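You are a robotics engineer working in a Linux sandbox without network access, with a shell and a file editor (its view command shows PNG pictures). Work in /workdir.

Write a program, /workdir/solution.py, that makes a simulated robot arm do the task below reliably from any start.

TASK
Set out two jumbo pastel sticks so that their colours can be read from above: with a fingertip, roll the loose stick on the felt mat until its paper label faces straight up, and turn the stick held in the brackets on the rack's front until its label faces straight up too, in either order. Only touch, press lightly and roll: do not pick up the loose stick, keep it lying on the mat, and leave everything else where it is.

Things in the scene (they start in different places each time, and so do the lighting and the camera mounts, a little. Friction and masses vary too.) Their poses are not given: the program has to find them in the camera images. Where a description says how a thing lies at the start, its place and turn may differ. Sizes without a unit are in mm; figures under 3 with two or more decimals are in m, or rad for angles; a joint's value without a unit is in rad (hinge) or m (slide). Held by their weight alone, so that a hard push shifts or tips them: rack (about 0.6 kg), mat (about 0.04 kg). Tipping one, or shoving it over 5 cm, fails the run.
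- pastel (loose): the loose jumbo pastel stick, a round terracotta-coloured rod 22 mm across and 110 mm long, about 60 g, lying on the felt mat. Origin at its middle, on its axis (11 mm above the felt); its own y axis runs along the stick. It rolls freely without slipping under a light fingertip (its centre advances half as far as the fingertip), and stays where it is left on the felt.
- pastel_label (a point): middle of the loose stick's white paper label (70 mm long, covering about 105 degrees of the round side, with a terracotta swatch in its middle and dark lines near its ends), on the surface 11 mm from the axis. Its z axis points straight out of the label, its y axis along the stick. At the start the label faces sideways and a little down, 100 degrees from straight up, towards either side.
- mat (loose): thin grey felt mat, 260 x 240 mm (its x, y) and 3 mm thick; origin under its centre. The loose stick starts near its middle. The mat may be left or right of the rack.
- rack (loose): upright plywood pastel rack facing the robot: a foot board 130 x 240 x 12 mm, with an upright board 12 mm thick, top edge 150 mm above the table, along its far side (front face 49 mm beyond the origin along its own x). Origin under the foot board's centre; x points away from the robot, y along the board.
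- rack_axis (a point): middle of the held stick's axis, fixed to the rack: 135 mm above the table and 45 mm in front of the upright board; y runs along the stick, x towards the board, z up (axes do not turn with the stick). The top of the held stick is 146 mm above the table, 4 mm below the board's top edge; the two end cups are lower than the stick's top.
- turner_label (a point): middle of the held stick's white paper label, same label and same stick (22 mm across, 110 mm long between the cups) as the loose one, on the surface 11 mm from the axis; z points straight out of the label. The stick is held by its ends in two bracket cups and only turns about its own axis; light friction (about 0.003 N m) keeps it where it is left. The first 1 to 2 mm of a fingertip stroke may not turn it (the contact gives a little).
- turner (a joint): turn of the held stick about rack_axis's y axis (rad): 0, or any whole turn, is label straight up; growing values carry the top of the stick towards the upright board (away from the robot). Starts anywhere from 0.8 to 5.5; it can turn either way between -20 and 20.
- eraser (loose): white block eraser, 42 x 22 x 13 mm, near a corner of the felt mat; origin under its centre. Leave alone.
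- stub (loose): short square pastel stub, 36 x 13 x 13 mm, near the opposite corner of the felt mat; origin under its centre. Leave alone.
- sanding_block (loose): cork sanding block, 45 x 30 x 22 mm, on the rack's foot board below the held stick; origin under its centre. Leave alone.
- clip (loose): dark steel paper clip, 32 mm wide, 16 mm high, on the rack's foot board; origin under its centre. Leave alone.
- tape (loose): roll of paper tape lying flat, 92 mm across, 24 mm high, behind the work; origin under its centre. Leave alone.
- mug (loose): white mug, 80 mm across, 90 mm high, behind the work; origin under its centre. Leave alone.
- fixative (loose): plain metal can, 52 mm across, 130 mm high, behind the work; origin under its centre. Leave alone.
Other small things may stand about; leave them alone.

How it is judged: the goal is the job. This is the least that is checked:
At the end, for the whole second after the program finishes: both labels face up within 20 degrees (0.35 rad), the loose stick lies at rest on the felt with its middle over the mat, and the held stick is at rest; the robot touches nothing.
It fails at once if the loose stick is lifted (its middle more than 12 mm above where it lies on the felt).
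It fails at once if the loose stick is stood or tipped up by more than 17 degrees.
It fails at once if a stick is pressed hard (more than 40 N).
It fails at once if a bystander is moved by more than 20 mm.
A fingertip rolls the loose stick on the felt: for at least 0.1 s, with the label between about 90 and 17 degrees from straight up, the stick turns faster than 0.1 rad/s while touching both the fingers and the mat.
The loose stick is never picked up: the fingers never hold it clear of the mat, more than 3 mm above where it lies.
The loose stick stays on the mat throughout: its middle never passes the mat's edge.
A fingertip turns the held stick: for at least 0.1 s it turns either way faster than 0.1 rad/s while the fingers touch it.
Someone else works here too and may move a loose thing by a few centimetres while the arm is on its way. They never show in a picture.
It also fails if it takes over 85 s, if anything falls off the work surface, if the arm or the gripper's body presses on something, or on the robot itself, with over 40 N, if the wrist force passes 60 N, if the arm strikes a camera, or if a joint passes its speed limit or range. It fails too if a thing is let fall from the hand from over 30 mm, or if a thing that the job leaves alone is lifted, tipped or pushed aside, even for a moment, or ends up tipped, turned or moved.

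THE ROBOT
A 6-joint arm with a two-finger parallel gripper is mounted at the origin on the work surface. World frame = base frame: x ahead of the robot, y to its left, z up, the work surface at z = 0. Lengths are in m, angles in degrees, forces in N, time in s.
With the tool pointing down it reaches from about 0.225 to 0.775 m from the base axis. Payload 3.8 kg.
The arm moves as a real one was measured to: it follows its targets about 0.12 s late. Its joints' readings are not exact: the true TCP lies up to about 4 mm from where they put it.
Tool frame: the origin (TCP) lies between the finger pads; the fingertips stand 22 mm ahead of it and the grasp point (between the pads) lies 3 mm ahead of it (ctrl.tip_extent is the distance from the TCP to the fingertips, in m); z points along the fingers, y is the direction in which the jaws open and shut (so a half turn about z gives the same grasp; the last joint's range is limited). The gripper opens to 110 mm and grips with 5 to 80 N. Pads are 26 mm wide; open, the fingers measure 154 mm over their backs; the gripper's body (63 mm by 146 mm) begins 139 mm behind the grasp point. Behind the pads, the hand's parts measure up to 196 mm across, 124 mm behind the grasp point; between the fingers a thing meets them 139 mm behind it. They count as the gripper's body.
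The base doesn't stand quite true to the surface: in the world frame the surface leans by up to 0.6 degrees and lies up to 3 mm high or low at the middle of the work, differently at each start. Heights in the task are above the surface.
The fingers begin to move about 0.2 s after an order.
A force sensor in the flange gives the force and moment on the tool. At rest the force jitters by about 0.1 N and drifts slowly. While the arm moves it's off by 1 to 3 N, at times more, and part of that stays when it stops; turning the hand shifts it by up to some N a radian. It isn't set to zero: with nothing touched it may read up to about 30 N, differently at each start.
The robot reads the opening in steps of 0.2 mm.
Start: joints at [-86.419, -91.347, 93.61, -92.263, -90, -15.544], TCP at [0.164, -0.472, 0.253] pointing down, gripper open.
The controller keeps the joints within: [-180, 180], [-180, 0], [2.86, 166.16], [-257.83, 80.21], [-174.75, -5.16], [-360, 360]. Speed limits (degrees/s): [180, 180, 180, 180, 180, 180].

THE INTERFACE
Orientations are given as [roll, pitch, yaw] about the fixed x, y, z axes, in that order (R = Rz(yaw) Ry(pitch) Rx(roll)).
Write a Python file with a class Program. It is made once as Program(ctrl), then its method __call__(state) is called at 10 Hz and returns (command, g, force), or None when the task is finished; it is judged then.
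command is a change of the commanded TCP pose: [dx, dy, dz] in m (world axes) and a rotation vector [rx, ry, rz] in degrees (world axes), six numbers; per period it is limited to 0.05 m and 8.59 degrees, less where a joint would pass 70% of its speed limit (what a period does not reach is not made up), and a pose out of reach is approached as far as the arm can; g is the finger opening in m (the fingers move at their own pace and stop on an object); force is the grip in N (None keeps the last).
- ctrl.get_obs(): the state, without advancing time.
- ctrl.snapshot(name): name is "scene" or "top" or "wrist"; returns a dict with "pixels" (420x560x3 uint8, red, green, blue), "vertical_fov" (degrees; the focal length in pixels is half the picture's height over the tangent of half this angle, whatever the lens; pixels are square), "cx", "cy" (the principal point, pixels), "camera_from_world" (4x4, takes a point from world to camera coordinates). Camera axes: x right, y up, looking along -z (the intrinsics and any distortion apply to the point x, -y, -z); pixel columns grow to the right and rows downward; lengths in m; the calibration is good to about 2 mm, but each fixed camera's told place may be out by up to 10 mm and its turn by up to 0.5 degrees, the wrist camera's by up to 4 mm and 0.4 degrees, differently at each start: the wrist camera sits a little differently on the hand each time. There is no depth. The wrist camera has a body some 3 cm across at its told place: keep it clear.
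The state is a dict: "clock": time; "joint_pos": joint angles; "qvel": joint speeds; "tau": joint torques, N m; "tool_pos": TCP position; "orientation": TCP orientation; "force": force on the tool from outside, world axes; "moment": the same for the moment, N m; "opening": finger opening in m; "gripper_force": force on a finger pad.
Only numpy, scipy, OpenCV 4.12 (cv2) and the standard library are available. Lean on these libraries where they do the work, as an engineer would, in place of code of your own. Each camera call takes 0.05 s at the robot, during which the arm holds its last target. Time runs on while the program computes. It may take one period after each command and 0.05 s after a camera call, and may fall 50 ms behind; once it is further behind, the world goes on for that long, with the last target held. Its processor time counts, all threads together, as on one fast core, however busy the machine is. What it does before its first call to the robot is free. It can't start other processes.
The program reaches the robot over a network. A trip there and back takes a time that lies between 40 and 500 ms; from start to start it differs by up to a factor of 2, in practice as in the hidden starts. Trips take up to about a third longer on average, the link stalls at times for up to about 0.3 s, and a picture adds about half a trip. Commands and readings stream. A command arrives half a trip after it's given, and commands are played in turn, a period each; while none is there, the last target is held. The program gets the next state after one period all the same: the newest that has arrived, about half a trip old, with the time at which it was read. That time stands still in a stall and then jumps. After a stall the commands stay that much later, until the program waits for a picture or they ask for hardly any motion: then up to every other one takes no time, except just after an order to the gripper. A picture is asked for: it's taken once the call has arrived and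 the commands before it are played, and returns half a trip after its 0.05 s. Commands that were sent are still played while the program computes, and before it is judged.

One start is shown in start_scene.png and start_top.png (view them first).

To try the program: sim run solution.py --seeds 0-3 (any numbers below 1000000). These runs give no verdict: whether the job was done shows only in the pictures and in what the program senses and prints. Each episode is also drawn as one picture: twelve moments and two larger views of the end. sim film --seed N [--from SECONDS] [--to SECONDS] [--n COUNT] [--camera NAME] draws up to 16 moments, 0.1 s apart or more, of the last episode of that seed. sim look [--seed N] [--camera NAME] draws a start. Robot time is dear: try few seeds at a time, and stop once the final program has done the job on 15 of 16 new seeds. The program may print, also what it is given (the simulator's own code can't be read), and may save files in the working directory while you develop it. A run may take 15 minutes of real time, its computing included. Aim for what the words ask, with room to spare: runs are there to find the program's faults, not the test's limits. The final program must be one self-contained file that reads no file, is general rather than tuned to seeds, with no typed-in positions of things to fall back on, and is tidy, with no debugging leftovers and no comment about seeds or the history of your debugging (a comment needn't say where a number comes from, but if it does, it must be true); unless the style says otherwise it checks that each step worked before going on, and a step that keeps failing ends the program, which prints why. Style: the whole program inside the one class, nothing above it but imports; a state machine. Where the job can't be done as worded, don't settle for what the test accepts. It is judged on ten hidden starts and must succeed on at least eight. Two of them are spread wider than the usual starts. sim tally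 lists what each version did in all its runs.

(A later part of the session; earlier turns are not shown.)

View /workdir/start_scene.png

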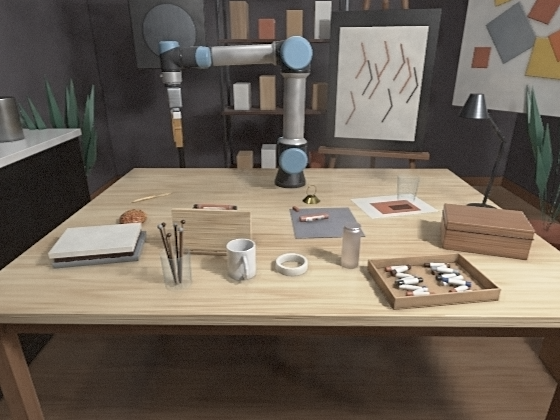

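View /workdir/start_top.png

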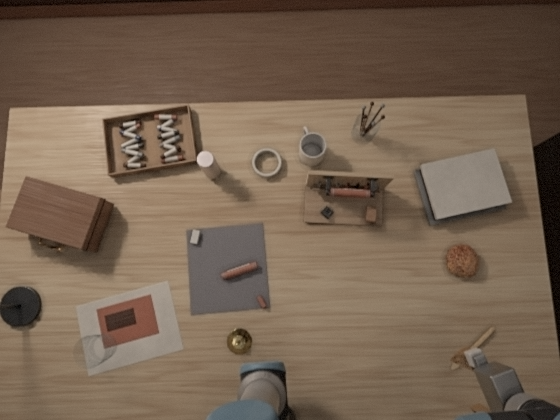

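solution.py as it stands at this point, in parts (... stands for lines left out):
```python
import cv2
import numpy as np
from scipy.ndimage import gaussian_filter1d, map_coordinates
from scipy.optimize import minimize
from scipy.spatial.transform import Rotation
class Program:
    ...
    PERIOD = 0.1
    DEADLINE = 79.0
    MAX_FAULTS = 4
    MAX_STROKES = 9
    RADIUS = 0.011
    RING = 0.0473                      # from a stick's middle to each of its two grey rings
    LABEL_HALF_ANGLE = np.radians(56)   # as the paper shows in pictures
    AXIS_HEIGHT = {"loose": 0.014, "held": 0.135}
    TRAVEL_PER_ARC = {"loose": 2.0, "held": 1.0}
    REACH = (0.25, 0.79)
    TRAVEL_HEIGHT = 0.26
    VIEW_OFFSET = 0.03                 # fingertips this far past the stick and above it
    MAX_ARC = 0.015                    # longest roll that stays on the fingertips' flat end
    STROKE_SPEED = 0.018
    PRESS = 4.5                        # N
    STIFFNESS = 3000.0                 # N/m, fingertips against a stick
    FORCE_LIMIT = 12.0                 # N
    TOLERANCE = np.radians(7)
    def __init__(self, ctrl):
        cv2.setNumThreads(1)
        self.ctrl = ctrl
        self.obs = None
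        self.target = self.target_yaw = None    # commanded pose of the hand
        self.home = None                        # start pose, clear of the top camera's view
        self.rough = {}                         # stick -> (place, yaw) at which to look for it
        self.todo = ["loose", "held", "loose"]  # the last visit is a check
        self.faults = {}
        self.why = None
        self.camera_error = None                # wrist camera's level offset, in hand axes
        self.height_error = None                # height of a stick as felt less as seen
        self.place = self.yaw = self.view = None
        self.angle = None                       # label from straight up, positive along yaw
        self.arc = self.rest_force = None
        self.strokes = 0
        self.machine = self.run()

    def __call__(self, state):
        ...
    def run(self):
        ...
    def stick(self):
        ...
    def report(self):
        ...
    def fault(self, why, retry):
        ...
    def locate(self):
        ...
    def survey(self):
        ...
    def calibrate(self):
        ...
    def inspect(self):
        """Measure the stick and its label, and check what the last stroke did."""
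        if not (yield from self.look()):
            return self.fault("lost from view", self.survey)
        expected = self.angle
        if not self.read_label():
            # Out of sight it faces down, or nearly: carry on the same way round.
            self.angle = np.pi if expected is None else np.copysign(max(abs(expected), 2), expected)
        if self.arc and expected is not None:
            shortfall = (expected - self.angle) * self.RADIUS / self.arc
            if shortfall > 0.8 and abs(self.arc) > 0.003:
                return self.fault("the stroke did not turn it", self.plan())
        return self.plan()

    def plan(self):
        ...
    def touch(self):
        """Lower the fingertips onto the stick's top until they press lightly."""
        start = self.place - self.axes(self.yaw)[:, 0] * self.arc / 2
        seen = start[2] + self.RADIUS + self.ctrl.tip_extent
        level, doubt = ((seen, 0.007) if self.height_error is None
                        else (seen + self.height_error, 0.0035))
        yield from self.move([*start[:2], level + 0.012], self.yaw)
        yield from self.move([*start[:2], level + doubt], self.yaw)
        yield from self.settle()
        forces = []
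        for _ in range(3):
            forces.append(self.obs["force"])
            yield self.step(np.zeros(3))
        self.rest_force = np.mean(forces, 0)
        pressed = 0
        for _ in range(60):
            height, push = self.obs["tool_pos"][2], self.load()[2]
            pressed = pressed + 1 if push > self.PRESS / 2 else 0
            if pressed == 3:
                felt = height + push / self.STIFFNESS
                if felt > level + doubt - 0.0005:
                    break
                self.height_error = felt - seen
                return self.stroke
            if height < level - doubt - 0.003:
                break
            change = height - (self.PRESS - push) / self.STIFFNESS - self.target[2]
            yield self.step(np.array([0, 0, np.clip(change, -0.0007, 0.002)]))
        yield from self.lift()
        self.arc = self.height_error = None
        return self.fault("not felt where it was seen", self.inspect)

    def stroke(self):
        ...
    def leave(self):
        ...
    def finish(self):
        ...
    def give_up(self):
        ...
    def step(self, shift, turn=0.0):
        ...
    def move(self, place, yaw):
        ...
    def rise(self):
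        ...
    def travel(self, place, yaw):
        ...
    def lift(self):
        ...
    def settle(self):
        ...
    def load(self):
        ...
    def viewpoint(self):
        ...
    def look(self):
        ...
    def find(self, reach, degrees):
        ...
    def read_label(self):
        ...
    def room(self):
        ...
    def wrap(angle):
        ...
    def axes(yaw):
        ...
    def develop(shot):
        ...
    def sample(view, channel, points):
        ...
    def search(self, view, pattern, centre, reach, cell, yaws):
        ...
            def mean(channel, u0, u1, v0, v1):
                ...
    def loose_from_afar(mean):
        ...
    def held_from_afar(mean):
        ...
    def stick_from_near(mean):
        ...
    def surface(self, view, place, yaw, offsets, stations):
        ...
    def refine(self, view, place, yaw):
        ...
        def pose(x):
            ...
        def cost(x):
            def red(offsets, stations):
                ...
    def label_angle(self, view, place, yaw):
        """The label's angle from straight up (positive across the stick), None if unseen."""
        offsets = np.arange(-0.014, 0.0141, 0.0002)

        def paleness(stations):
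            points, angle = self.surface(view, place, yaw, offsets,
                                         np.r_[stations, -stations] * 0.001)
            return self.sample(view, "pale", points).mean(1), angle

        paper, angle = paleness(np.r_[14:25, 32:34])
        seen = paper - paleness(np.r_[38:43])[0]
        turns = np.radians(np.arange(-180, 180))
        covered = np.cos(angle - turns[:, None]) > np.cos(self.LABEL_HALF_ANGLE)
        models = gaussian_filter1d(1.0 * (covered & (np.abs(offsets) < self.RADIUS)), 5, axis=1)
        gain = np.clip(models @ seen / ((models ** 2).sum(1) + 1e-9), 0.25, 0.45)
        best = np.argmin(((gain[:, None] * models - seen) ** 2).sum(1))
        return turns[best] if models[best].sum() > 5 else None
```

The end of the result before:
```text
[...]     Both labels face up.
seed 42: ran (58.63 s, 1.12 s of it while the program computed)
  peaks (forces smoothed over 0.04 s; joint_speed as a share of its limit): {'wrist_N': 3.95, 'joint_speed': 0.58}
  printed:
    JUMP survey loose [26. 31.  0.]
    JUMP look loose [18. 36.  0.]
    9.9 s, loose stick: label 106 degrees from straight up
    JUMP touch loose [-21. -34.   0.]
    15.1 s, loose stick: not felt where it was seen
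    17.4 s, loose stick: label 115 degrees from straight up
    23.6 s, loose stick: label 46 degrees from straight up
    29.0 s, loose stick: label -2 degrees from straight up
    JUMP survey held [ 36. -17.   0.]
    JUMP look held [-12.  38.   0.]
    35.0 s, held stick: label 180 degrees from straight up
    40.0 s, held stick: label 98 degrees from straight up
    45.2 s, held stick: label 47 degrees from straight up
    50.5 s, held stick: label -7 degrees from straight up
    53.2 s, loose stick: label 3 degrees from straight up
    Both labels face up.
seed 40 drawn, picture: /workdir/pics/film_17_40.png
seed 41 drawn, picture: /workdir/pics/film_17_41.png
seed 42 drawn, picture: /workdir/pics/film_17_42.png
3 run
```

```bash
cd /workdir; sim film --seed 41 --from 34.5 --to 35.1 --n 2 --camera wrist; cp pics/$(ls -t pics | head -1) a.png; sim film --seed 41 --from 58.2 --to 58.8 --n 2 --camera wrist; cp pics/$(ls -t pics | head -1) b.png; python3 -c "
import cv2,numpy as np
a,b=cv2.imread('a.png'),cv2.imread('b.png'); print(a.shape); cv2.imwrite('m.png',cv2.resize(np.vstack([a,b]),None,fx=1.6,fy=1.6,interpolation=2))"
```

View /workdir/m.png

```text
picture: /workdir/pics/part_1_41.png
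picture: /workdir/pics/part_2_41.png
(450, 1200, 3)
```

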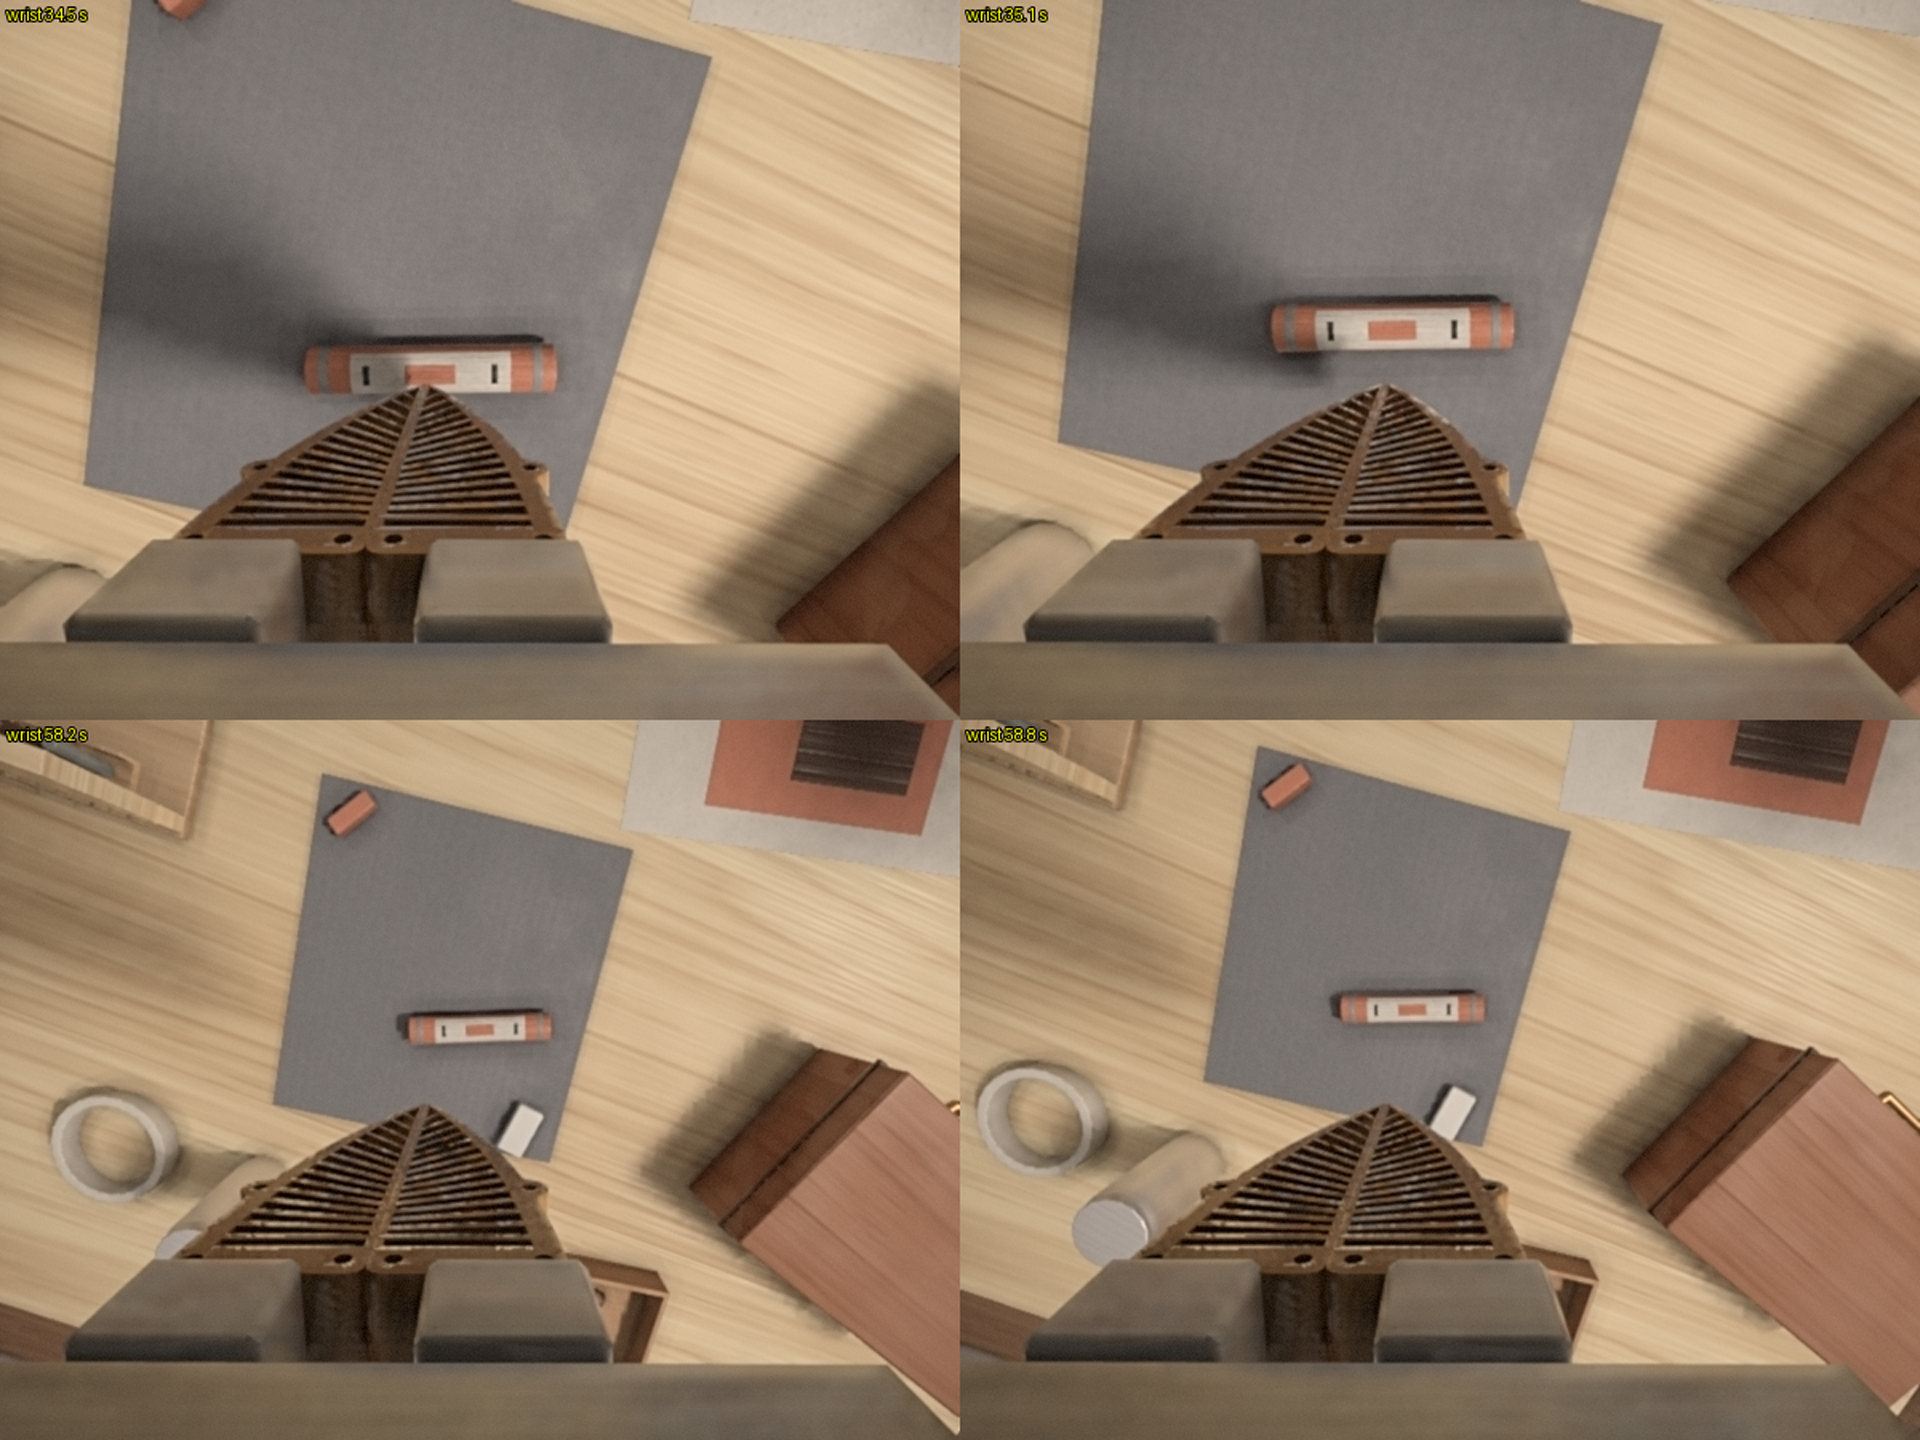

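```bash
cd /workdir; python3 - <<'E'
s=open('solution.py').read()
def rep(a,b):
    global s
    assert a in s,a
    s=s.replace(a,b)
rep('''        models = gaussian_filter1d(1.0 * (covered & (np.abs(offsets) < self.RADIUS)), 5, axis=1)
''','''        blur = 19 * np.linalg.norm(place - view["eye"])     # in samples; grows with distance
        models = gaussian_filter1d(1.0 * (covered & (np.abs(offsets) < self.RADIUS)), blur, axis=1)
''')
rep("0.25, 0.45)","0.22, 0.45)")
rep("if felt > level + doubt - 0.0005:\n","if abs(felt - level) > doubt - 0.0005:      # something else, or only its flank\n")
rep("(seen, 0.007)","(seen, 0.008)")
rep("level - doubt - 0.003","level - doubt - 0.002")
rep('''                return self.fault("the stroke did not''','''                self.height_error = None
                return self.fault("the stroke did not''')
open('solution.py','w').write(s)
E
python3 - <<'E'
import pickle,glob,numpy as np,cv2
from solution import Program
P=Program(None)
for f in glob.glob('d/run_*'):
    o=[]
    for shot,place,yaw,stick,t in pickle.load(open(f,'rb')):
        a=P.label_angle(P.develop(shot),place,yaw); o.append(None if a is None else round(np.degrees(a)))
    print(o)
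E
cat solution.py; awk 'length>100' solution.py
```

```text
[101, 98, -101, -50, 1, 108, None, 48, -2]
[97, 96, -101, -47, 1, 102, 102, 47, -4]
[-101, -98, 101, 52, -5, None, None, 99, 50, -3]
[-114, -102, None, 52, 0, 52, 51, -5]
[-108, -101, 106, 52, -3, 49, 51, -5]
[110, None, -99, -49, 0, None, None, None, 65, -7, 3]
import cv2
import numpy as np
from scipy.ndimage import gaussian_filter1d, map_coordinates
from scipy.optimize import minimize
from scipy.spatial.transform import Rotation


class Program:
    """Turn both pastel sticks label up with short, light strokes of the shut fingertips.

    Each state is a generator that yields one command per period and returns the next state.

        locate
        loose stick:  survey -> calibrate -> (touch -> stroke -> inspect)* -> leave
        held stick:   survey -> inspect   -> (touch -> stroke -> inspect)* -> leave
        last check:   survey of the loose stick -> leave -> finish

    A step that goes wrong is tried again; one that keeps going wrong leads to give_up.
    Lengths are in m and angles in rad unless said otherwise. A stick's yaw is the heading of
    the direction across it, along which the hand's x axis lies and the fingertips stroke.
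    """

    PERIOD = 0.1
    DEADLINE = 79.0
    MAX_FAULTS = 4
    MAX_STROKES = 9

    RADIUS = 0.011
    RING = 0.0473                      # from a stick's middle to each of its two grey rings
    LABEL_HALF_ANGLE = np.radians(56)   # as the paper shows in pictures
    AXIS_HEIGHT = {"loose": 0.014, "held": 0.135}
    TRAVEL_PER_ARC = {"loose": 2.0, "held": 1.0}

    REACH = (0.25, 0.79)
    TRAVEL_HEIGHT = 0.26
    VIEW_OFFSET = 0.03                 # fingertips this far past the stick and above it
    MAX_ARC = 0.015                    # longest roll that stays on the fingertips' flat end
    STROKE_SPEED = 0.018
    PRESS = 4.5                        # N
    STIFFNESS = 3000.0                 # N/m, fingertips against a stick
    FORCE_LIMIT = 12.0                 # N
    TOLERANCE = np.radians(7)

    def __init__(self, ctrl):
        cv2.setNumThreads(1)
        self.ctrl = ctrl
        self.obs = None
        self.target = self.target_yaw = None    # commanded pose of the hand
        self.home = None                        # start pose, clear of the top camera's view
        self.rough = {}                         # stick -> (place, yaw) at which to look for it
        self.todo = ["loose", "held", "loose"]  # the last visit is a check
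        self.faults = {}
        self.why = None
        self.camera_error = None                # wrist camera's level offset, in hand axes
        self.height_error = None                # height of a stick as felt less as seen
        self.place = self.yaw = self.view = None
        self.angle = None                       # label from straight up, positive along yaw
        self.arc = self.rest_force = None
        self.strokes = 0
        self.machine = self.run()

    def __call__(self, state):
        self.obs = state
        if self.target is None:
            self.target = np.array(state["tool_pos"], float)
            self.target_yaw = np.radians(state["orientation"][2])
            self.home = self.target, self.target_yaw
        command = next(self.machine, None)
        return None if command is None else (command, 0.0, 10.0)

    def run(self):
        state = self.locate
        while state is not None:
            ending = state in (self.leave, self.finish, self.give_up)
            if self.obs["clock"] > self.DEADLINE and not ending:
                self.why, state = "out of time", self.give_up
            state = yield from state()

    @property
    def stick(self):
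        return self.todo[0]

    def report(self):
        print(f"{self.obs['clock']:.1f} s, {self.stick} stick: label "
              f"{round(np.degrees(self.angle))} degrees from straight up")

    def fault(self, why, retry):
        """Note a failed step; the state to go on with."""
        print(f"{self.obs['clock']:.1f} s, {self.stick} stick: {why}")
        count = self.faults[self.stick, why] = self.faults.get((self.stick, why), 0) + 1
        if count < self.MAX_FAULTS:
            return retry
        self.why = why
        return self.give_up

    # ---------------------------------------------------------------- states

    def locate(self):
        """With the arm aside, find the sticks roughly in the top camera."""
        yield from self.travel(*self.home)
        view = self.develop(self.ctrl.snapshot("top"))
        wanted = {"loose": (self.loose_from_afar, np.arange(90, 270, 7.5)),
                  "held": (self.held_from_afar, np.arange(-50, 51, 5))}
        for stick in sorted(set(self.todo)):
            pattern, yaws = wanted[stick]
            centre = np.array([np.mean(self.REACH), 0, self.AXIS_HEIGHT[stick]])
            score, *self.rough[stick] = self.search(view, pattern, centre, 0.55, 0.003,
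                                                    np.radians(yaws))
            if score < 0.05:
                return self.fault(f"the top camera does not show the {stick} stick", self.locate)
        return self.survey

    def survey(self):
        """Find the stick again from travel height, allowing for its having been moved."""
        self.place, self.yaw = self.rough[self.stick]
        self.angle = self.arc = None
        if self.stick == "loose":
            self.camera_error = None
        for shift in (0.0, 0.05):
            above = self.viewpoint() + shift * self.axes(self.yaw)[:, 0]
            yield from self.travel([*above[:2], self.TRAVEL_HEIGHT], self.yaw)
            if not (yield from self.find(0.09, 45)):
                continue
            if len(self.todo) == 1 and self.read_label() and abs(self.angle) < 2 * self.TOLERANCE:
                self.report()
                return self.leave
            return self.calibrate if self.stick == "loose" else self.inspect
        return self.fault("not found in the wrist camera", self.locate)

    def calibrate(self):
        """Look from both sides: the camera's mounting error turns with the hand."""
        if not (yield from self.look()):
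            return self.fault("lost from view", self.survey)
        first, first_axes = self.place, self.axes(self.yaw)
        self.read_label()
        room_ahead = self.room()
        self.yaw += -np.pi if self.yaw > 1 else np.pi   # keeps the last joint within its range
        if self.angle is not None:
            self.angle = -self.angle
        if not (yield from self.look()):
            return self.fault("lost from view", self.survey)
        error = (first - self.place) @ first_axes / 2 * [1, 1, 0]
        if np.linalg.norm(error) > 0.009:
            return self.fault("moved between two views", self.survey)
        if self.angle is None or self.angle < 0:    # unless the first view was the better one
            self.read_label()
        if self.angle is None:
            self.angle = np.pi
        # Roll the short way, unless only the long way round has clear felt to roll on.
        for angle in (self.angle, self.angle - np.copysign(2 * np.pi, self.angle)):
            if (room_ahead if angle < 0 else self.room()) > abs(angle) * self.RADIUS:
                self.angle, self.camera_error = angle, error
                self.place = self.place - self.axes(self.yaw) @ error
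                return self.plan()
        return self.fault("no clear felt to roll on", self.survey)

    def inspect(self):
        """Measure the stick and its label, and check what the last stroke did."""
        if not (yield from self.look()):
            return self.fault("lost from view", self.survey)
        expected = self.angle
        if not self.read_label():
            # Out of sight it faces down, or nearly: carry on the same way round.
            self.angle = np.pi if expected is None else np.copysign(max(abs(expected), 2), expected)
        if self.arc and expected is not None:
            shortfall = (expected - self.angle) * self.RADIUS / self.arc
            if shortfall > 0.8 and abs(self.arc) > 0.003:
                self.height_error = None
                return self.fault("the stroke did not turn it", self.plan())
        return self.plan()

    def plan(self):
        """The state to go on with: leave if the label is up, else touch, with a stroke sized."""
        self.report()
        if abs(self.angle) < self.TOLERANCE:
            return self.leave
        if self.strokes >= self.MAX_STROKES:
            self.why = "the label does not come up"
            return self.give_up
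        whole = -self.angle * self.RADIUS
        self.arc = whole / np.ceil(abs(whole) / self.MAX_ARC)
        return self.touch

    def touch(self):
        """Lower the fingertips onto the stick's top until they press lightly."""
        start = self.place - self.axes(self.yaw)[:, 0] * self.arc / 2
        seen = start[2] + self.RADIUS + self.ctrl.tip_extent
        level, doubt = ((seen, 0.008) if self.height_error is None
                        else (seen + self.height_error, 0.0035))
        yield from self.move([*start[:2], level + 0.012], self.yaw)
        yield from self.move([*start[:2], level + doubt], self.yaw)
        yield from self.settle()
        forces = []
        for _ in range(3):
            forces.append(self.obs["force"])
            yield self.step(np.zeros(3))
        self.rest_force = np.mean(forces, 0)
        pressed = 0
        for _ in range(60):
            height, push = self.obs["tool_pos"][2], self.load()[2]
            pressed = pressed + 1 if push > self.PRESS / 2 else 0
            if pressed == 3:
                felt = height + push / self.STIFFNESS
                if abs(felt - level) > doubt - 0.0005:      # something else, or only its flank
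                    break
                self.height_error = felt - seen
                return self.stroke
            if height < level - doubt - 0.002:
                break
            change = height - (self.PRESS - push) / self.STIFFNESS - self.target[2]
            yield self.step(np.array([0, 0, np.clip(change, -0.0007, 0.002)]))
        yield from self.lift()
        self.arc = self.height_error = None
        return self.fault("not felt where it was seen", self.inspect)

    def stroke(self):
        """Draw the fingertips level across the stick, then lift them off."""
        across = self.axes(self.yaw)[:, 0]
        ratio = self.TRAVEL_PER_ARC[self.stick]
        length = self.arc * ratio
        steps = int(np.ceil(abs(length) / self.STROKE_SPEED / self.PERIOD))
        self.strokes += 1
        for k in range(steps + 3):
            if np.linalg.norm(self.load()) > self.FORCE_LIMIT:
                yield from self.lift()
                self.arc = None
                return self.fault("the stroke met too much force", self.inspect)
            moving = (k < steps) / steps
            self.place = self.place + across * self.arc * (ratio - 1) * moving
            self.angle += self.arc / self.RADIUS * moving
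            yield self.step(across * length * moving)
        yield from self.lift()
        return self.inspect

    def leave(self):
        """Rise clear of the finished stick and take up the next."""
        yield from self.rise()
        self.rough[self.todo.pop(0)] = self.place, self.yaw
        self.strokes = 0
        if len(self.todo) == 1 and self.obs["clock"] > self.DEADLINE - 10:
            print("No time is left for a last look at the loose stick.")
            return self.finish
        return self.survey if self.todo else self.finish

    def finish(self):
        """Take the arm out of the view from above, time permitting."""
        if self.obs["clock"] < self.DEADLINE - 3:
            yield from self.travel(*self.home)
        yield from self.settle()
        print("Both labels face up.")

    def give_up(self):
        print(f"Giving up on the {self.stick} stick: {self.why}.")
        yield from self.rise()

    # ---------------------------------------------------------------- motion

    def step(self, shift, turn=0.0):
        """One period's command, booked against the commanded pose."""
        self.target = self.target + shift
        self.target_yaw += turn
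        return np.r_[shift, 0, 0, np.degrees(turn)]

    def move(self, place, yaw):
        """Move in a straight line, easing in and out."""
        place = np.array(place, float)
        place[:2] *= min(1.0, self.REACH[1] / np.hypot(*place[:2]))
        shift, turn = place - self.target, yaw - self.target_yaw
        distance = np.linalg.norm(shift)
        swing = np.arctan2(place[1], place[0]) - np.arctan2(self.target[1], self.target[0])
        seconds = max(distance / 0.3, np.sqrt(5 * distance), abs(turn) / 0.95,
                      abs(turn - swing) / 1.2)
        t = np.linspace(0, 1, int(np.ceil(seconds / self.PERIOD)) + 1)
        for share in np.diff(t * t * (3 - 2 * t)):
            yield self.step(shift * share, turn * share)

    def rise(self):
        yield from self.move([*self.target[:2], max(self.target[2], self.TRAVEL_HEIGHT)],
                             self.target_yaw)

    def travel(self, place, yaw):
        """Go to a place over the top of everything."""
        if np.linalg.norm(place - self.target) > 0.001:
            yield from self.rise()
            yield from self.move(place, yaw)

    def lift(self):
        """Take the fingertips straight up off the stick, gently at first."""
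        for height in (0.001, 0.002, 0.004, 0.005):
            yield self.step(np.array([0, 0, height]))

    def settle(self):
        """Wait for the hand to arrive; if it never does, take its pose as the commanded one."""
        for _ in range(15):
            turn = self.wrap(np.radians(self.obs["orientation"][2]) - self.target_yaw)
            if np.linalg.norm(self.obs["tool_pos"] - self.target) < 0.0005 and abs(turn) < 0.005:
                return
            yield self.step(np.zeros(3))
        self.target = np.array(self.obs["tool_pos"], float)
        self.target_yaw += turn

    def load(self):
        return self.obs["force"] - self.rest_force

    # ---------------------------------------------------------------- looking

    def viewpoint(self):
        """The hand's place for a close view of the stick that the fingers do not hide."""
        height = self.RADIUS + self.ctrl.tip_extent + self.VIEW_OFFSET
        return self.place + self.axes(self.yaw) @ [self.VIEW_OFFSET, 0, height]

    def look(self):
        """Measure the stick from its viewpoint, following it if it has moved."""
        for _ in range(3):
            yield from self.move(self.viewpoint(), self.yaw)
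            before = self.place
            if not (yield from self.find(0.07, 30)):
                return False
            moved = np.linalg.norm((self.place - before)[:2])
            if moved < 0.013 and abs(self.yaw - self.target_yaw) < 0.1:
                return True
        return False

    def find(self, reach, degrees):
        """Take a wrist picture and update the stick's pose; False if it is not in it."""
        yield from self.settle()
        shot = self.ctrl.snapshot("wrist")
        if self.camera_error is not None:
            shift = np.eye(4)
            shift[:3, 3] = self.axes(self.target_yaw) @ self.camera_error
            shot = dict(shot, camera_from_world=shot["camera_from_world"] @ shift)
        view = self.develop(shot)
        yaws = self.yaw + np.radians(np.arange(-degrees, degrees + 1, 3))
        level = self.AXIS_HEIGHT[self.stick]
        score, place, yaw = max((self.search(view, self.stick_from_near, np.r_[self.place[:2], z],
                                             reach, 0.001, yaws)
                                 for z in level + np.array([-0.008, 0, 0.008])), key=lambda r: r[0])
        quality, place, yaw = self.refine(view, place, yaw)
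        yield self.step(np.zeros(3))
        if min(score, quality) < 0.06 or abs(place[2] - level) > 0.02:
            return False
        self.view, self.place, self.yaw = view, place, yaw
        return True

    def read_label(self):
        """Update the label's angle, keeping count of whole turns; False if it is not seen."""
        seen = self.label_angle(self.view, self.place, self.yaw)
        if seen is None:
            return False
        self.angle = seen if self.angle is None else self.angle + self.wrap(seen - self.angle)
        return True

    def room(self):
        """How far the loose stick can safely roll towards the camera's side."""
        gaps = np.arange(0.005, 0.075, 0.001)
        across, along = np.meshgrid(-self.RADIUS - gaps, np.arange(-0.056, 0.057, 0.002),
                                    indexing="ij")
        floor = np.stack([across, along, np.full_like(along, -self.RADIUS)], -1)
        floor = self.place + floor @ self.axes(self.yaw).T
        red, warm, light = (self.sample(self.view, c, floor) for c in ("red", "warm", "light"))
        felt = warm < np.percentile(warm, 5) + 0.08
        stub = red > np.median(red[felt]) + 0.13
        eraser = (light > np.percentile(light[felt], 75) + 0.25) & (warm < warm[felt].max() + 0.05)
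        off_mat = ~felt & (np.abs(along) < 0.009)
        blocked = ((stub | eraser).sum(1) > 1) | (off_mat.sum(1) > 6)
        return gaps[blocked].min(initial=gaps[-1]) - 0.003

    # ---------------------------------------------------------------- vision

    @staticmethod
    def wrap(angle):
        return (angle + np.pi) % (2 * np.pi) - np.pi

    @staticmethod
    def axes(yaw):
        """Columns: across the stick (the rolling direction), along it, up."""
        return Rotation.from_euler("z", yaw).as_matrix()

    @staticmethod
    def develop(shot):
        """Turn a snapshot into a projection matrix, an eye point and colour maps."""
        rgb = shot["pixels"].astype(np.float32) + 25
        focal = rgb.shape[0] / 2 / np.tan(np.radians(shot["vertical_fov"]) / 2)
        lens = np.array([[focal, 0, -shot["cx"]], [0, -focal, -shot["cy"]], [0, 0, -1]])
        pose = np.asarray(shot["camera_from_world"])
        r, g, b = cv2.split(np.log(rgb))
        return {"project": lens @ pose[:3], "eye": np.linalg.inv(pose)[:3, 3],
                "red": (r - g) - 0.5 * (g - b), "warm": r - b, "light": g,
                "pale": rgb[..., 2] / rgb[..., 0]}

    @staticmethod
    def sample(view, channel, points):
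        """Values of a colour map at world points."""
        q = points @ view["project"][:, :3].T + view["project"][:, 3]
        return map_coordinates(view[channel], [q[..., 1] / q[..., 2], q[..., 0] / q[..., 2]],
                               order=1, mode="nearest")

    def search(self, view, pattern, centre, reach, cell, yaws):
        """Slide a pattern over the level plane through centre; best (score, place, yaw)."""
        n, pad = int(reach / cell), int(0.08 / cell)
        size = 2 * (n + pad) + 1
        best = (-np.inf, None, None)
        for yaw in yaws:
            across, along, _ = self.axes(yaw).T * cell
            corner = centre - (n + pad) * (across + along)
            warp = view["project"] @ np.array([[*along, 0], [*across, 0], [*corner, 1]]).T
            sums = {}

            def mean(channel, u0, u1, v0, v1):
                """Mean over u0..u1 mm across and v0..v1 mm along, for every place."""
                if channel not in sums:
                    sums[channel] = cv2.integral(cv2.warpPerspective(
                        view[channel], warp, (size, size), borderMode=cv2.BORDER_REPLICATE,
                        flags=cv2.INTER_LINEAR | cv2.WARP_INVERSE_MAP), sdepth=cv2.CV_32F)
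                a, b, c, d = (pad + int(np.floor(x / 1000 / cell + 1))
                              for x in (*sorted((u0, u1)), *sorted((v0, v1))))
                s, m = sums[channel], 2 * n + 1
                return (s[b:b + m, d:d + m] - s[a:a + m, d:d + m] - s[b:b + m, c:c + m]
                        + s[a:a + m, c:c + m]) / ((b - a) * (d - c))

            u, v, _ = centre @ self.axes(yaw)
            grid = np.arange(-n, n + 1) * cell
            span = np.hypot(u + grid[:, None], v + grid)
            usable = (span > self.REACH[0]) & (span < self.REACH[1])
            _, score, _, (col, row) = cv2.minMaxLoc(pattern(mean), usable.astype(np.uint8))
            if score > best[0]:
                best = (score, centre + (row - n) * across + (col - n) * along, yaw)
        return best

    @staticmethod
    def loose_from_afar(mean):
        """A red bar with grey felt on both sides."""
        bar = np.minimum.reduce([mean("red", -7, 7, v, v + 34) for v in (-51, -17, 17)])
        sides = [(u, u + 12, -50, 50) for u in (-29, 17)]
        red = bar - np.maximum(*(mean("red", *side) for side in sides))
        grey = mean("warm", -7, 7, -50, 50) - np.maximum(*(mean("warm", *side) for side in sides))
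        return np.minimum(red, 0.5 * grey)

    @staticmethod
    def held_from_afar(mean):
        """A bar, red at least near its ends, between two dark cups on dark arms."""
        ends = []
        for e in (-1, 1):
            end = (-8, 8, 34 * e, 52 * e)
            cup, arm = (-8, 8, 57 * e, 66 * e), (8, 30, 57 * e, 66 * e)
            red = mean("red", *end) - np.maximum(mean("red", -28, -16, 20 * e, 52 * e),
                                                 mean("red", *cup))
            dark = mean("light", *end) - (mean("light", *cup) + mean("light", *arm)) / 2
            ends.append(np.minimum(red, 0.4 * dark))
        return np.minimum(*ends) + 0.5 * (ends[0] + ends[1])

    @staticmethod
    def stick_from_near(mean):
        """Two red ends, each with a grey ring and something less red on both sides."""
        ends = []
        for e in (-1, 1):
            inner, outer = mean("red", -9, 9, 36 * e, 44 * e), mean("red", -9, 9, 50 * e, 54 * e)
            ring = np.minimum(inner, outer) - mean("red", -9, 9, 45 * e, 49 * e)
            sides = mean("red", 12, 16, 36 * e, 54 * e) + mean("red", -16, -12, 36 * e, 54 * e)
            ends.append(ring + 0.5 * (inner - sides / 2))
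        return np.minimum(*ends)

    def surface(self, view, place, yaw, offsets, stations):
        """Points on the stick's visible side, by offset from its midline as seen and by
        station along it, with their angles from straight up. Offsets beyond the radius
        give points beside the stick."""
        frame = self.axes(yaw)
        u, _, w = (view["eye"] - place) @ frame
        facing, distance = np.arctan2(u, w), np.hypot(u, w)
        ray = np.arctan(np.asarray(offsets) / distance)
        miss = distance * np.sin(ray)
        angle = facing - ray + np.arcsin(np.clip(miss / self.RADIUS, -1, 1))
        radius = np.maximum(np.abs(miss), self.RADIUS)
        local = np.broadcast_arrays((radius * np.sin(angle))[:, None], np.asarray(stations)[None],
                                    (radius * np.cos(angle))[:, None])
        return place + np.stack(local, -1) @ frame.T, angle

    def refine(self, view, place, yaw):
        """Fit the stick's outline and rings; the rings' spacing gives its distance."""
        sight = (place - view["eye"]) / np.linalg.norm(place - view["eye"])
        moves = np.column_stack([self.axes(yaw)[:, :2], 3 * sight]) * 0.001
        bare = np.r_[37:44, 51:54] * 0.001
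        gap = np.array([0.0005, 0.001, 0.0015])

        def pose(x):
            return place + moves @ x[:3], yaw + 0.02 * x[3]

        def cost(x):
            def red(offsets, stations):
                points, _ = self.surface(view, *pose(x), np.r_[offsets, -offsets],
                                         np.r_[stations, -stations])
                return self.sample(view, "red", points).mean()
            band = np.array([0.001, 0.003, 0.005, 0.007])
            return (red(self.RADIUS + gap, bare) - red(self.RADIUS - gap, bare)
                    + red(band, self.RING + np.linspace(-0.0015, 0.0015, 4))
                    - red(band, self.RING + np.array([-0.004, -0.003, 0.003, 0.004])))

        fit = minimize(cost, np.zeros(4), method="Nelder-Mead", options={
            "initial_simplex": np.vstack([np.zeros(4), np.eye(4)]), "xatol": 0.03, "maxfev": 200})
        return -fit.fun, *pose(fit.x)

    def label_angle(self, view, place, yaw):
        """The label's angle from straight up (positive across the stick), None if unseen."""
        offsets = np.arange(-0.014, 0.0141, 0.0002)

        def paleness(stations):
            points, angle = self.surface(view, place, yaw, offsets,
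                                         np.r_[stations, -stations] * 0.001)
            return self.sample(view, "pale", points).mean(1), angle

        paper, angle = paleness(np.r_[14:25, 32:34])
        seen = paper - paleness(np.r_[38:43])[0]
        turns = np.radians(np.arange(-180, 180))
        covered = np.cos(angle - turns[:, None]) > np.cos(self.LABEL_HALF_ANGLE)
        blur = 19 * np.linalg.norm(place - view["eye"])     # in samples; grows with distance
        models = gaussian_filter1d(1.0 * (covered & (np.abs(offsets) < self.RADIUS)), blur, axis=1)
        gain = np.clip(models @ seen / ((models ** 2).sum(1) + 1e-9), 0.22, 0.45)
        best = np.argmin(((gain[:, None] * models - seen) ** 2).sum(1))
        return turns[best] if models[best].sum() > 5 else None
```

```bash
cd /workdir; python3 - <<'E'
s=open('solution.py').read()
s=s.replace('np.radians(56)   # as','np.radians(56)  # as')
s=s.replace('astype(np.float32) + 25\n','astype(np.float32) + 25    # the offset calms dark pixels\' hues\n')
s=s.replace('''    DEADLINE = 79.0
''','''    DEADLINE = 79.0                    # s; no new step is begun after this
''').replace('''    PRESS = 4.5                        # N
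''','''    PRESS = 4.5                        # N aimed at; the arm's own give takes some of it
''')
open('solution.py','w').write(s)
E
sim run solution.py --seeds 1000-1007
```

```text
seed 1000: ran (57.92 s, 1.18 s of it while the program computed)
  peaks (forces smoothed over 0.04 s; joint_speed as a share of its limit): {'wrist_N': 4.16, 'joint_speed': 0.46}
  printed:
    9.6 s, loose stick: label -97 degrees from straight up
    16.8 s, loose stick: label -50 degrees from straight up
    22.7 s, loose stick: label 1 degrees from straight up
    27.6 s, held stick: label 180 degrees from straight up
    33.2 s, held stick: label 120 degrees from straight up
    38.4 s, held stick: label 72 degrees from straight up
    43.8 s, held stick: label -6 degrees from straight up
    52.5 s, loose stick: label -4 degrees from straight up
    Both labels face up.
seed 1001: ran (42.23 s, 1.07 s of it while the program computed)
  peaks (forces smoothed over 0.04 s; joint_speed as a share of its limit): {'wrist_N': 3.84, 'joint_speed': 0.58}
  printed:
    8.7 s, loose stick: label -103 degrees from straight up
    14.5 s, loose stick: label -45 degrees from straight up
    20.1 s, loose stick: label 0 degrees from straight up
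    24.6 s, held stick: label 103 degrees from straight up
    29.4 s, held stick: label 49 degrees from straight up
    34.5 s, held stick: label -3 degrees from straight up
    37.4 s, loose stick: label 2 degrees from straight up
    Both labels face up.
seed 1002: ran (51.46 s, 1.07 s of it while the program computed)
  peaks (forces smoothed over 0.04 s; joint_speed as a share of its limit): {'wrist_N': 3.77, 'joint_speed': 0.59}
  printed:
    9.6 s, loose stick: label -102 degrees from straight up
    16.4 s, loose stick: label -49 degrees from straight up
    22.2 s, loose stick: label 3 degrees from straight up
    27.4 s, held stick: label 180 degrees from straight up
    32.6 s, held stick: label 120 degrees from straight up
    37.7 s, held stick: label 71 degrees from straight up
    43.2 s, held stick: label -2 degrees from straight up
    46.6 s, loose stick: label -4 degrees from straight up
    Both labels face up.
seed 1003: ran (46.82 s, 1.3 s of it while the program computed)
  peaks (forces smoothed over 0.04 s; joint_speed as a share of its limit): {'wrist_N': 3.86, 'joint_speed': 0.5}
  printed:
    9.3 s, loose stick: label 100 degrees from straight up
    15.1 s, loose stick: label 47 degrees from straight up
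    20.6 s, loose stick: label -2 degrees from straight up
    25.1 s, held stick: label 180 degrees from straight up
    30.5 s, held stick: label 64 degrees from straight up
    35.5 s, held stick: label -7 degrees from straight up
    40.2 s, held stick: label 3 degrees from straight up
    43.2 s, loose stick: label 3 degrees from straight up
    Both labels face up.
seed 1004: ran (48.53 s, 0.97 s of it while the program computed)
  peaks (forces smoothed over 0.04 s; joint_speed as a share of its limit): {'wrist_N': 4.52, 'joint_speed': 0.58}
  printed:
    8.4 s, loose stick: label -99 degrees from straight up
    16.1 s, loose stick: label -51 degrees from straight up
    21.9 s, loose stick: label 3 degrees from straight up
    26.4 s, held stick: label 180 degrees from straight up
    31.6 s, held stick: label 107 degrees from straight up
    36.6 s, held stick: label 61 degrees from straight up
    42.0 s, held stick: label 0 degrees from straight up
    44.6 s, loose stick: label 5 degrees from straight up
    Both labels face up.
seed 1005: ran (43.26 s, 0.86 s of it while the program computed)
  peaks (forces smoothed over 0.04 s; joint_speed as a share of its limit): {'wrist_N': 4.14, 'joint_speed': 0.55}
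  printed:
    8.2 s, loose stick: label -95 degrees from straight up
    14.7 s, loose stick: label -45 degrees from straight up
    20.3 s, loose stick: label 1 degrees from straight up
    25.0 s, held stick: label 81 degrees from straight up
    29.8 s, held stick: label 44 degrees from straight up
    34.7 s, held stick: label -1 degrees from straight up
    38.0 s, loose stick: label 3 degrees from straight up
    Both labels face up.
seed 1006: ran (48.51 s, 0.81 s of it while the program computed)
  peaks (forces smoothed over 0.04 s; joint_speed as a share of its limit): {'wrist_N': 4.07, 'joint_speed': 0.59}
  printed:
    9.2 s, loose stick: label -102 degrees from straight up
    14.8 s, loose stick: label -44 degrees from straight up
    19.9 s, loose stick: label -6 degrees from straight up
    24.9 s, held stick: label 180 degrees from straight up
    29.8 s, held stick: label 87 degrees from straight up
    35.0 s, held stick: label 40 degrees from straight up
    39.8 s, held stick: label -1 degrees from straight up
    42.8 s, loose stick: label -9 degrees from straight up
    Both labels face up.
seed 1007: ran (50.27 s, 1.12 s of it while the program computed)
  peaks (forces smoothed over 0.04 s; joint_speed as a share of its limit): {'wrist_N': 4.29, 'joint_speed': 0.62}
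  printed:
    9.5 s, loose stick: label 102 degrees from straight up
    16.3 s, loose stick: label 50 degrees from straight up
    22.4 s, loose stick: label -4 degrees from straight up
    27.5 s, held stick: label 180 degrees from straight up
    32.7 s, held stick: label 92 degrees from straight up
    37.6 s, held stick: label 45 degrees from straight up
    42.5 s, held stick: label -4 degrees from straight up
    45.8 s, loose stick: label -5 degrees from straight up
    Both labels face up.
seed 1000 drawn, picture: /workdir/pics/film_25_1000.png
seed 1001 drawn, picture: /workdir/pics/film_25_1001.png
seed 1002 drawn, picture: /workdir/pics/film_25_1002.png
seed 1003 drawn, picture: /workdir/pics/film_25_1003.png
seed 1004 drawn, picture: /workdir/pics/film_25_1004.png
seed 1005 drawn, picture: /workdir/pics/film_25_1005.png
seed 1006 drawn, picture: /workdir/pics/film_25_1006.png
seed 1007 drawn, picture: /workdir/pics/film_25_1007.png
8 run
```

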